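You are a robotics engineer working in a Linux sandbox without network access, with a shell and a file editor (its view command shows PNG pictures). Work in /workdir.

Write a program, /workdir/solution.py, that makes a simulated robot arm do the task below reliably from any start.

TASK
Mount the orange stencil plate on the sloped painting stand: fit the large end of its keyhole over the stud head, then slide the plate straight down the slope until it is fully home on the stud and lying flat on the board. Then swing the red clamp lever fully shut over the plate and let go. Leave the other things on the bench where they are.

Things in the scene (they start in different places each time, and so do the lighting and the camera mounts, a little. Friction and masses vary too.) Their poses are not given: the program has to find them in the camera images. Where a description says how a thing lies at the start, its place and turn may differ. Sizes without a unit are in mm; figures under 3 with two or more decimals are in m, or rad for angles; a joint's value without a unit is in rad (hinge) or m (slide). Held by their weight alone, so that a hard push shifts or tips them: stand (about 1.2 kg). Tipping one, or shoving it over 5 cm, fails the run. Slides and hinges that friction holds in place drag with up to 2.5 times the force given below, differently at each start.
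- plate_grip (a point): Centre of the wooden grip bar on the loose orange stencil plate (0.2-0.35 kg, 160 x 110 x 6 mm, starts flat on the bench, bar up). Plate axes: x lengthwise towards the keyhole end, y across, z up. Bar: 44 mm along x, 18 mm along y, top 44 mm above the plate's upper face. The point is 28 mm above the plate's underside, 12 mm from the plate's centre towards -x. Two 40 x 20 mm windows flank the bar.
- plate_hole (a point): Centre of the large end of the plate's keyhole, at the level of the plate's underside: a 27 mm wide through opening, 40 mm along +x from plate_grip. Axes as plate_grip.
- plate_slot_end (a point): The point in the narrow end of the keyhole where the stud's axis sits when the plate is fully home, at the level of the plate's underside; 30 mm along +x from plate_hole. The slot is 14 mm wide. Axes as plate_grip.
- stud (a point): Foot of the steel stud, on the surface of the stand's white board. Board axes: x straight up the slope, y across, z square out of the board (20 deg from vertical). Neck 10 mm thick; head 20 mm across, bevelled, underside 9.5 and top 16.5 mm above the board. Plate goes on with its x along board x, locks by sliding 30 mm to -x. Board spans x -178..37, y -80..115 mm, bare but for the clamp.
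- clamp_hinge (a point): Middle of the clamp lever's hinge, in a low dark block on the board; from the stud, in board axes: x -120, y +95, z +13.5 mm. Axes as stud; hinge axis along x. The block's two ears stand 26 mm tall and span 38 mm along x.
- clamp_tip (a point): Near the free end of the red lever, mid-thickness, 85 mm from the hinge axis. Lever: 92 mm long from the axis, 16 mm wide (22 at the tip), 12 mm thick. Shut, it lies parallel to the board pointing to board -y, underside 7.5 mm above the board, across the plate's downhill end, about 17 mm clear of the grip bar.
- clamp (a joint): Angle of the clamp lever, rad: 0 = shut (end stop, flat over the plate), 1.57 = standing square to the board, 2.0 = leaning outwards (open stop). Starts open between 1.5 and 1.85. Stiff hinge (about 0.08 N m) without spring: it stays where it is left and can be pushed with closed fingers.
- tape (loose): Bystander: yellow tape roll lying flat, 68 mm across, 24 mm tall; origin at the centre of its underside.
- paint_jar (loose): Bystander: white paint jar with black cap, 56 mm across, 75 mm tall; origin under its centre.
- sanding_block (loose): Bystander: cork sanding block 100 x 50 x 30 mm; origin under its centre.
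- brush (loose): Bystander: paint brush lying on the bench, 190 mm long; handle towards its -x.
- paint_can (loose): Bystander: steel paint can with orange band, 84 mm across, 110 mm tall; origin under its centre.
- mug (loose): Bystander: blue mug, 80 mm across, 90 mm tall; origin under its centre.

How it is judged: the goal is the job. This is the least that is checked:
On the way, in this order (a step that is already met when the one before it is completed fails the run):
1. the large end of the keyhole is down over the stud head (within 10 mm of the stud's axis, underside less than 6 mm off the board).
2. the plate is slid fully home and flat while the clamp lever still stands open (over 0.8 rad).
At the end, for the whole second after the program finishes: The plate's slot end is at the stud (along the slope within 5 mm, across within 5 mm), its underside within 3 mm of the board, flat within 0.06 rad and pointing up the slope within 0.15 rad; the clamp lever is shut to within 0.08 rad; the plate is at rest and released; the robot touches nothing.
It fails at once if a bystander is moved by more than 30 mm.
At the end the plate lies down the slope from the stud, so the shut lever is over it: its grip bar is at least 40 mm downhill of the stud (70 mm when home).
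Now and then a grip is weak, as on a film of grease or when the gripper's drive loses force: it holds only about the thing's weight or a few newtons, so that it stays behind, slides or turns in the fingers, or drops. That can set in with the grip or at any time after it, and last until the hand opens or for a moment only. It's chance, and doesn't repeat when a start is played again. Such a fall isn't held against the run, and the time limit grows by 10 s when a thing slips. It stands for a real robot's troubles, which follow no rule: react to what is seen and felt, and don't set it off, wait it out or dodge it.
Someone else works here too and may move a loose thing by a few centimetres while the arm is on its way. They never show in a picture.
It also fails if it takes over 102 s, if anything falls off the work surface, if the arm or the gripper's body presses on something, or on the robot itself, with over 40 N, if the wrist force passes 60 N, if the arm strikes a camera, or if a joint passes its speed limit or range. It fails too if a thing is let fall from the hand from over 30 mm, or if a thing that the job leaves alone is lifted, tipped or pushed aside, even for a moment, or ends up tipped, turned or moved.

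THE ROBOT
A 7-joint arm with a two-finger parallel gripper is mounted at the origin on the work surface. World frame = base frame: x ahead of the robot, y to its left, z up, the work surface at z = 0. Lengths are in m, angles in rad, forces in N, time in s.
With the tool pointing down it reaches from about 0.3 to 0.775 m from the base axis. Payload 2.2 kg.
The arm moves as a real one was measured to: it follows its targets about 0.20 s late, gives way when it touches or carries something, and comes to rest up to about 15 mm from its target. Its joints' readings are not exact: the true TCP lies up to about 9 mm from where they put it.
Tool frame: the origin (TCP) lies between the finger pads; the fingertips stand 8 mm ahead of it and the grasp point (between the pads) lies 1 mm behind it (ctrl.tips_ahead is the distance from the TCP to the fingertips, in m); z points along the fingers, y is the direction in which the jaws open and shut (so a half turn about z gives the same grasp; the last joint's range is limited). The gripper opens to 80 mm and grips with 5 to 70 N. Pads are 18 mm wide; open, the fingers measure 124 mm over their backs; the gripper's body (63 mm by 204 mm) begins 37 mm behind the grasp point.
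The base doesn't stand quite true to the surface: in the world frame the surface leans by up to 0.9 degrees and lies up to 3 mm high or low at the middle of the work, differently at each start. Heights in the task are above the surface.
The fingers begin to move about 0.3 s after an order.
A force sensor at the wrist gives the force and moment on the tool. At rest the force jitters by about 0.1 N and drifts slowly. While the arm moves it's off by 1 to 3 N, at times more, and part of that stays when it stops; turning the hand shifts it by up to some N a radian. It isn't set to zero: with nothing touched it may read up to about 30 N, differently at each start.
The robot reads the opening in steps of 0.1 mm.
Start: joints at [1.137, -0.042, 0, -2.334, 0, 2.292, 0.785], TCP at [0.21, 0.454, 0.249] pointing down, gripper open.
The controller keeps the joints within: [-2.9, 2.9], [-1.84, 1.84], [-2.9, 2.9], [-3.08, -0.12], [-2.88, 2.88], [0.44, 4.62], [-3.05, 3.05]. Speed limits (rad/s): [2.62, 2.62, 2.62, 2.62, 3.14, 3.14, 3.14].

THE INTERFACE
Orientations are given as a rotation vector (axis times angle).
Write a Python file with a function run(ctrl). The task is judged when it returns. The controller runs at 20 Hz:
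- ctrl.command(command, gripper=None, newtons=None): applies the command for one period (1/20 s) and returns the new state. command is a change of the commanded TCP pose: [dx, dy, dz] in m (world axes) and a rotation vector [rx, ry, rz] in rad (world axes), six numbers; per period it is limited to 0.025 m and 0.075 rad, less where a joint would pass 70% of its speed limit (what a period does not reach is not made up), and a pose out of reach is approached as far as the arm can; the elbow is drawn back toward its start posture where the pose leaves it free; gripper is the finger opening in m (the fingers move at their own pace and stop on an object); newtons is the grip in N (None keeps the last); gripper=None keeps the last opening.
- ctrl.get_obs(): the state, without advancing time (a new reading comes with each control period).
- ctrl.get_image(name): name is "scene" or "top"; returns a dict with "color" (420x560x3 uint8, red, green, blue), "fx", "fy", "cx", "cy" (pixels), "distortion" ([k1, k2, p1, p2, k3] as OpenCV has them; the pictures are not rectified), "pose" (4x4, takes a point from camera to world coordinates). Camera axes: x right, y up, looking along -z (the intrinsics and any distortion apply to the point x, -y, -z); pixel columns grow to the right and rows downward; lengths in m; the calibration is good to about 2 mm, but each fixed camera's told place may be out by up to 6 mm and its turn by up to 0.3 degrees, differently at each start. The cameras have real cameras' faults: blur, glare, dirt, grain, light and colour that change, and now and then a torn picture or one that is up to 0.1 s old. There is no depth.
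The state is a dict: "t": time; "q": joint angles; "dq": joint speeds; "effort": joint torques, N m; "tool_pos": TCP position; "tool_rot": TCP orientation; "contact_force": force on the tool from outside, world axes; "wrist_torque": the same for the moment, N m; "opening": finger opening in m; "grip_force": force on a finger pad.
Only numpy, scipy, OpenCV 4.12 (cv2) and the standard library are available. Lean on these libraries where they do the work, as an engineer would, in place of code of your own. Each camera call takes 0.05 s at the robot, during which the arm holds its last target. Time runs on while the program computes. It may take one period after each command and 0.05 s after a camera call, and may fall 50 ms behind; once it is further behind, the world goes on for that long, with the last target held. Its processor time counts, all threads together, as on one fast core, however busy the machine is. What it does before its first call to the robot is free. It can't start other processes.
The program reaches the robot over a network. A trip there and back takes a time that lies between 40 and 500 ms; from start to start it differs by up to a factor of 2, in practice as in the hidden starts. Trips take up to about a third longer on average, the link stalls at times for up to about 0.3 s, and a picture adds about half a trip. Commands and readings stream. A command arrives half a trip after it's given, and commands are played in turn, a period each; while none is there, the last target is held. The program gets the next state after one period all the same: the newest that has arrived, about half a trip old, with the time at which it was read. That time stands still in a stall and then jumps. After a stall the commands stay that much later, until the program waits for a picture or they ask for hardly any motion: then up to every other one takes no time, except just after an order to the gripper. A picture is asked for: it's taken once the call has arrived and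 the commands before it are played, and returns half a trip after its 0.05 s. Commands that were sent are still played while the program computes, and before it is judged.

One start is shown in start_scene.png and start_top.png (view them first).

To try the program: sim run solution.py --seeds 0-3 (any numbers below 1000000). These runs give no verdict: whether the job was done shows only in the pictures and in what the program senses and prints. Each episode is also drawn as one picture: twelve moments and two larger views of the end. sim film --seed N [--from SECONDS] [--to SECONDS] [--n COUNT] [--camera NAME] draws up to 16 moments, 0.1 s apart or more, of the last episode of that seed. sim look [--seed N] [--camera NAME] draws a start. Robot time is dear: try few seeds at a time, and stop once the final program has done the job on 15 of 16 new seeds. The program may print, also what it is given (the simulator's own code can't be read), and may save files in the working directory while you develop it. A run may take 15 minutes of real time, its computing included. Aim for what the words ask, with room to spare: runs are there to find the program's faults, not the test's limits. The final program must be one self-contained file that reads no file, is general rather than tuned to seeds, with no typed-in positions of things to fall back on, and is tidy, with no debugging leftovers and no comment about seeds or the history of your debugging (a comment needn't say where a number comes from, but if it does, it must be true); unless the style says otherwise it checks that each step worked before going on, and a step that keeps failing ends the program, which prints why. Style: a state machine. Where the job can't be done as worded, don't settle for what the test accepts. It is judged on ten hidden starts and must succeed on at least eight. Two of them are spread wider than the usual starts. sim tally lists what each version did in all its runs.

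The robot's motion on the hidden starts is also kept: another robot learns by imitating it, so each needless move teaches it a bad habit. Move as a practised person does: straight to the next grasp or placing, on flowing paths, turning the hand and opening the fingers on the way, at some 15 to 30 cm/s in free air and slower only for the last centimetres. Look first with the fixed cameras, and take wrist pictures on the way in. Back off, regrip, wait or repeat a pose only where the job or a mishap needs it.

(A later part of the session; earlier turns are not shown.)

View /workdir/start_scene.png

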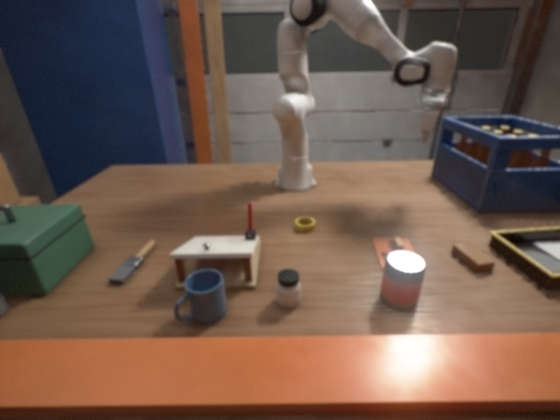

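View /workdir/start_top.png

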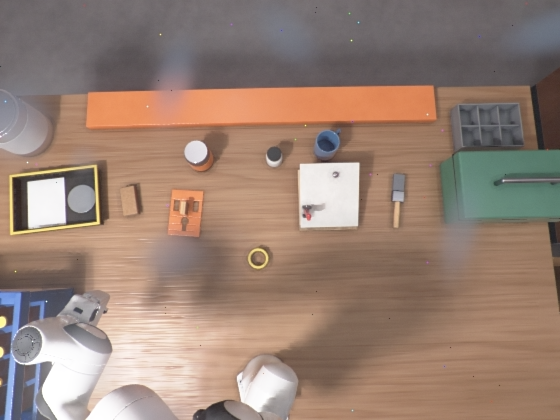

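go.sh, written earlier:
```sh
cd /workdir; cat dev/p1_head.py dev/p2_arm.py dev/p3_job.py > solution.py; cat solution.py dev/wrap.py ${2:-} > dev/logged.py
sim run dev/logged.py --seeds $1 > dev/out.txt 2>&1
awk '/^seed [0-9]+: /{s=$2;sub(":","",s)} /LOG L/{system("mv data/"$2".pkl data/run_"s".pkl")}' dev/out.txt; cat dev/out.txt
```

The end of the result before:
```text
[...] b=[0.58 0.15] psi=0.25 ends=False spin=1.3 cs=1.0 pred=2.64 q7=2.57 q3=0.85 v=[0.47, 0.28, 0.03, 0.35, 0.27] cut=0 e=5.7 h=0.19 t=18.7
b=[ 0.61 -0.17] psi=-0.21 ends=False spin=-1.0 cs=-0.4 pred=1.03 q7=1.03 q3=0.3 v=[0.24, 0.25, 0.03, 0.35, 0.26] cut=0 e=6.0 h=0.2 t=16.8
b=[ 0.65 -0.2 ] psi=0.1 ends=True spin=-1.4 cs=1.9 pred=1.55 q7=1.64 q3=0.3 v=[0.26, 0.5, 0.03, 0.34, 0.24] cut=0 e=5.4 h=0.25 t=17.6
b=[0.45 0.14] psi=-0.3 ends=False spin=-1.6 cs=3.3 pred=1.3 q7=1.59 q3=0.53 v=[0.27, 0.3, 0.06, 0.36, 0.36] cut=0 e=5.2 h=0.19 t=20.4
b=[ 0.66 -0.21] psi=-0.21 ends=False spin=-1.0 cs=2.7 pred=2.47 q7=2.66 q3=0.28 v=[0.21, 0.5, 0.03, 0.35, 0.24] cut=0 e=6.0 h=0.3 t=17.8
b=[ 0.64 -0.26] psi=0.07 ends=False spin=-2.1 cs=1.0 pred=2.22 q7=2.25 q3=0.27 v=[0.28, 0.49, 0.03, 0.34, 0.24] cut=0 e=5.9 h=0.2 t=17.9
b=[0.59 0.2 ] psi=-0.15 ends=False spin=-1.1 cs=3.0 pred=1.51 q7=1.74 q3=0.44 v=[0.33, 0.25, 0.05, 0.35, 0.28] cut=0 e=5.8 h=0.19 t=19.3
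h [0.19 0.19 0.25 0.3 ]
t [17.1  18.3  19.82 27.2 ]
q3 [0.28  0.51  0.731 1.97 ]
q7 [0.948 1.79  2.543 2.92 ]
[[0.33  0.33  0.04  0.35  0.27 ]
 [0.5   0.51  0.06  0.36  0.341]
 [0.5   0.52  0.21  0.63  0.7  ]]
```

```bash
cd /workdir; bash dev/go.sh 16,18-24 | grep -v -E "^    (seen|> |LOG|board|arch|grasp |second|grasped)|drawn|printed" | cut -c1-200
```

```text
seed 16: ran (23.23 s, 0.99 s of it while the program computed)
  peaks (forces smoothed over 0.04 s; joint_speed as a share of its limit): {'wrist_N': 13.56, 'joint_speed': 0.5}; upsets: ['plate was moved 20 mm at 3.1 s']
    survey 0.7195111205636722 1.7800000000000002 [ 0.6228 -0.2405  0.0941] -0.07164849362986661 [ 0.5811  0.2015 -0.0034] -2.491234406438879
    4.5 s: the plate has been moved
    align [-0.0144  0.      0.0001  0.0103  0.0139  0.0265] [0.53, 0.45] 0.4944538614664194 0.4988199439853602 0.0462884457932996
    hook [ 0.0016 -0.0001 -0.0021] [-1.1585  0.6526  3.7494]
    slide True [-0.031  -0.0008 -0.0026] [3.3183 0.6466 4.7565] [1.4 2.4 1.3 1.  1.1 1.1]
    home [-0.0004 -0.0014  0.    ] -0.029076318633122576
    clamp True [-0.1221  0.0213  0.0325] [-1.2176  1.2447  7.4119]
    lever -0.1
    The plate is home and the lever is shut.
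seed 18: ran (24.52 s, 0.96 s of it while the program computed)
  peaks (forces smoothed over 0.04 s; joint_speed as a share of its limit): {'wrist_N': 17.46, 'joint_speed': 0.49}; upsets: ['plate was moved 35 mm at 3.6 s']
    survey 0.48001885070836825 1.5000000000000002 [ 0.5761 -0.1828  0.0953] -0.2074613465857771 [ 0.4457  0.1467 -0.0006] -2.009438185113569
    5.0 s: the plate has been moved
    align [-0.0106  0.0039 -0.0001  0.0038  0.0317  0.0349] [0.68, 0.46] 0.5473525170605977 0.5487080101950125 0.06062302276068824
    hook [ 0.0015  0.0001 -0.0023] [-1.0583  0.4133  3.1799]
    slide True [-0.0322 -0.0001 -0.0032] [2.6691 0.5942 4.6989] [-0.1  0.4  0.5  0.  -0.3  0.1]
    home [-0.0004 -0.001  -0.    ] -0.02870785763019135
    clamp True [-0.12    0.0205  0.0287] [-1.0332 -0.6233  7.6161]
    lever -0.1
    The plate is home and the lever is shut.
seed 19: ran (23.04 s, 0.98 s of it while the program computed)
  peaks (forces smoothed over 0.04 s; joint_speed as a share of its limit): {'wrist_N': 15.99, 'joint_speed': 0.35}
    survey 0.6909998114676212 1.9200000000000004 [ 0.5747 -0.2234  0.0913] -0.21952468397868 [0.4403 0.3408 0.0032] 0.2333003932051057
    align [ 0.0028  0.0029 -0.0057  0.004  -0.0168 -0.0016] [0.76, 0.48] 0.5948636103243377 0.6281143481045148 -0.05832542786666053
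    hook [ 0.0014 -0.     -0.0021] [-0.8016  0.5238  2.9572]
    slide True [-0.0313 -0.0015 -0.0033] [ 3.196  -0.3518  3.3139] [ 0.   0.2  0.  -0.1 -0.2]
    home [-0.0005 -0.0023  0.    ] 0.009208217848856141
    clamp True [-0.121   0.0205  0.0315] [-1.781  -0.762   8.6967]
    lever -0.06
    The plate is home and the lever is shut.
seed 20: ran (25.42 s, 0.9 s of it while the program computed)
  peaks (forces smoothed over 0.04 s; joint_speed as a share of its limit): {'wrist_N': 16.01, 'joint_speed': 0.49}; upsets: ['plate was moved 26 mm at 3.5 s']
    survey 0.7251487433080815 1.6400000000000003 [ 0.6071 -0.3638  0.0966] 0.01980814531422597 [ 0.5401  0.1497 -0.0069] 2.3344562064075007
    5.3 s: the plate has been moved
    align [-0.0132 -0.0028  0.0013  0.0041  0.024   0.0107] [0.63, 0.44] 0.5135624036515495 0.5045308625993369 0.048631724284106705
    hook [ 0.001  -0.0011 -0.0026] [-0.3497  0.496   2.8148]
    slide True [-0.0312 -0.0023 -0.0034] [3.3313 0.4392 4.2793] [1.4 2.3 1.7 0.8 0.6 0.9]
    home [-0.0007 -0.001  -0.    ] 0.004007290218105104
    clamp True [-0.1218  0.0257  0.0328] [-1.801   3.7581  7.0924]
    lever -0.08
    The plate is home and the lever is shut.
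seed 21: ran (33.25 s, 1.77 s of it while the program computed)
  peaks (forces smoothed over 0.04 s; joint_speed as a share of its limit): {'wrist_N': 13.37, 'joint_speed': 0.32}
    survey 0.713838312044096 1.6200000000000003 [0.602  0.3099 0.0925] -0.20909380561207316 [ 0.491  -0.2983  0.0059] -2.5482036118665294
    9.1 s: the plate slipped out of the fingers
    fallen 0.6129222311035151 [0, 124]
    fallen 0.6129222311035151 [ 0.4816 -0.3037 -0.0008] [ 0.0001 -0.0008 -2.5395]
    home [-0.0684 -0.6753 -0.0814] -2.3302314650650184
    align [-0.0002  0.007   0.0009  0.0021 -0.0101  0.0051] [0.78, 0.45] 0.5844038166321143 0.5894178613613694 -0.02410083803344853
    hook [ 0.0006  0.0008 -0.0001] [-0.7471 -0.7291  2.9125]
    slide True [-0.0325  0.0019 -0.0009] [ 2.6298 -0.8167  4.6835] [ 0.9  2.   0.6  0.4 -0.1 -0.3]
    home [-0.0008  0.0014  0.    ] -0.0033975547705182192
    clamp True [-0.1167  0.026   0.0332] [0.9726 0.7216 7.0497]
    lever 0.020000000000000018
    The plate is home and the lever is shut.
seed 22: ran (24.27 s, 1.07 s of it while the program computed)
  peaks (forces smoothed over 0.04 s; joint_speed as a share of its limit): {'wrist_N': 16.78, 'joint_speed': 0.49}
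    survey 0.7926165833685374 1.7000000000000002 [ 0.6232 -0.1316  0.0926] 0.07496898012805352 [0.5854 0.0907 0.0035] 2.914633015701972
    align [-0.0025  0.0031 -0.0068  0.0045  0.0057  0.0152] [0.74, 0.47] 0.5705309194131203 0.5759880468953441 0.05599091898654078
    hook [ 0.0014 -0.0004  0.001 ] [-0.6764  0.5183  3.2535]
    slide True [-0.0306 -0.0018  0.0001] [ 3.4788 -0.1638  2.7327] [-0.2  0.2  0.1  0.3  0.4  0.1]
    home [-0.001  -0.0023  0.    ] -0.013223505496451028
    clamp True [-0.1213  0.0199  0.0296] [-2.3866  0.5509  7.2477]
    lever 1.3877787807814457e-17
    The plate is home and the lever is shut.
seed 23: ran (23.63 s, 1.07 s of it while the program computed)
  peaks (forces smoothed over 0.04 s; joint_speed as a share of its limit): {'wrist_N': 15.32, 'joint_speed': 0.35}; upsets: ['plate was moved 27 mm at 3.8 s']
    survey 0.7571568730786622 1.6200000000000003 [0.5208 0.2205 0.0928] -0.19732019347286295 [ 0.5303 -0.152   0.0078] -2.577445522784896
    5.4 s: the plate has been moved
    align [ 0.0047  0.0011 -0.0055 -0.0023  0.0077  0.0039] [0.79, 0.48] 0.6074780252644132 0.5978424760047736 0.027889923732379338
    hook [0.0006 0.0004 0.0011] [-0.7332 -0.3382  2.5415]
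    slide True [-0.0326  0.003  -0.0003] [1.9718 0.6827 2.5251] [-0.5 -0.  -0.5 -0.7 -0.8]
    home [-0.0008  0.0015  0.    ] -0.003584286655947765
    clamp True [-0.1185  0.0187  0.0332] [-0.7943 -2.8169  8.9403]
    lever 0.020000000000000018
    The plate is home and the lever is shut.
seed 24: ran (23.85 s, 1.04 s of it while the program computed)
  peaks (forces smoothed over 0.04 s; joint_speed as a share of its limit): {'wrist_N': 15.19, 'joint_speed': 0.5}; upsets: ['plate was moved 35 mm at 3.6 s']
    survey 0.7697267618544522 1.7800000000000002 [ 0.6223 -0.2807  0.0902] 0.0016105379120651946 [0.6129 0.1638 0.0053] -2.04330757595873
    5.2 s: the plate has been moved
    align [-0.0022  0.0146 -0.0047  0.01    0.0073  0.0017] [0.66, 0.52] 0.5855717771201095 0.5855435239972431 0.036366095544232556
    hook [ 0.0016 -0.0005  0.0024] [-0.7402  0.3333  3.4405]
    slide True [-0.0302 -0.0017  0.0016] [ 3.0278 -0.2319  2.7545] [1.4 1.1 1.2 0.8 0.3 0.4]
    home [-0.0003 -0.0022 -0.    ] -0.019019427835035126
    clamp True [-0.1212  0.0271  0.0327] [-2.2533  3.5331  8.2537]
    lever 1.3877787807814457e-17
    The plate is home and the lever is shut.
8 run
```

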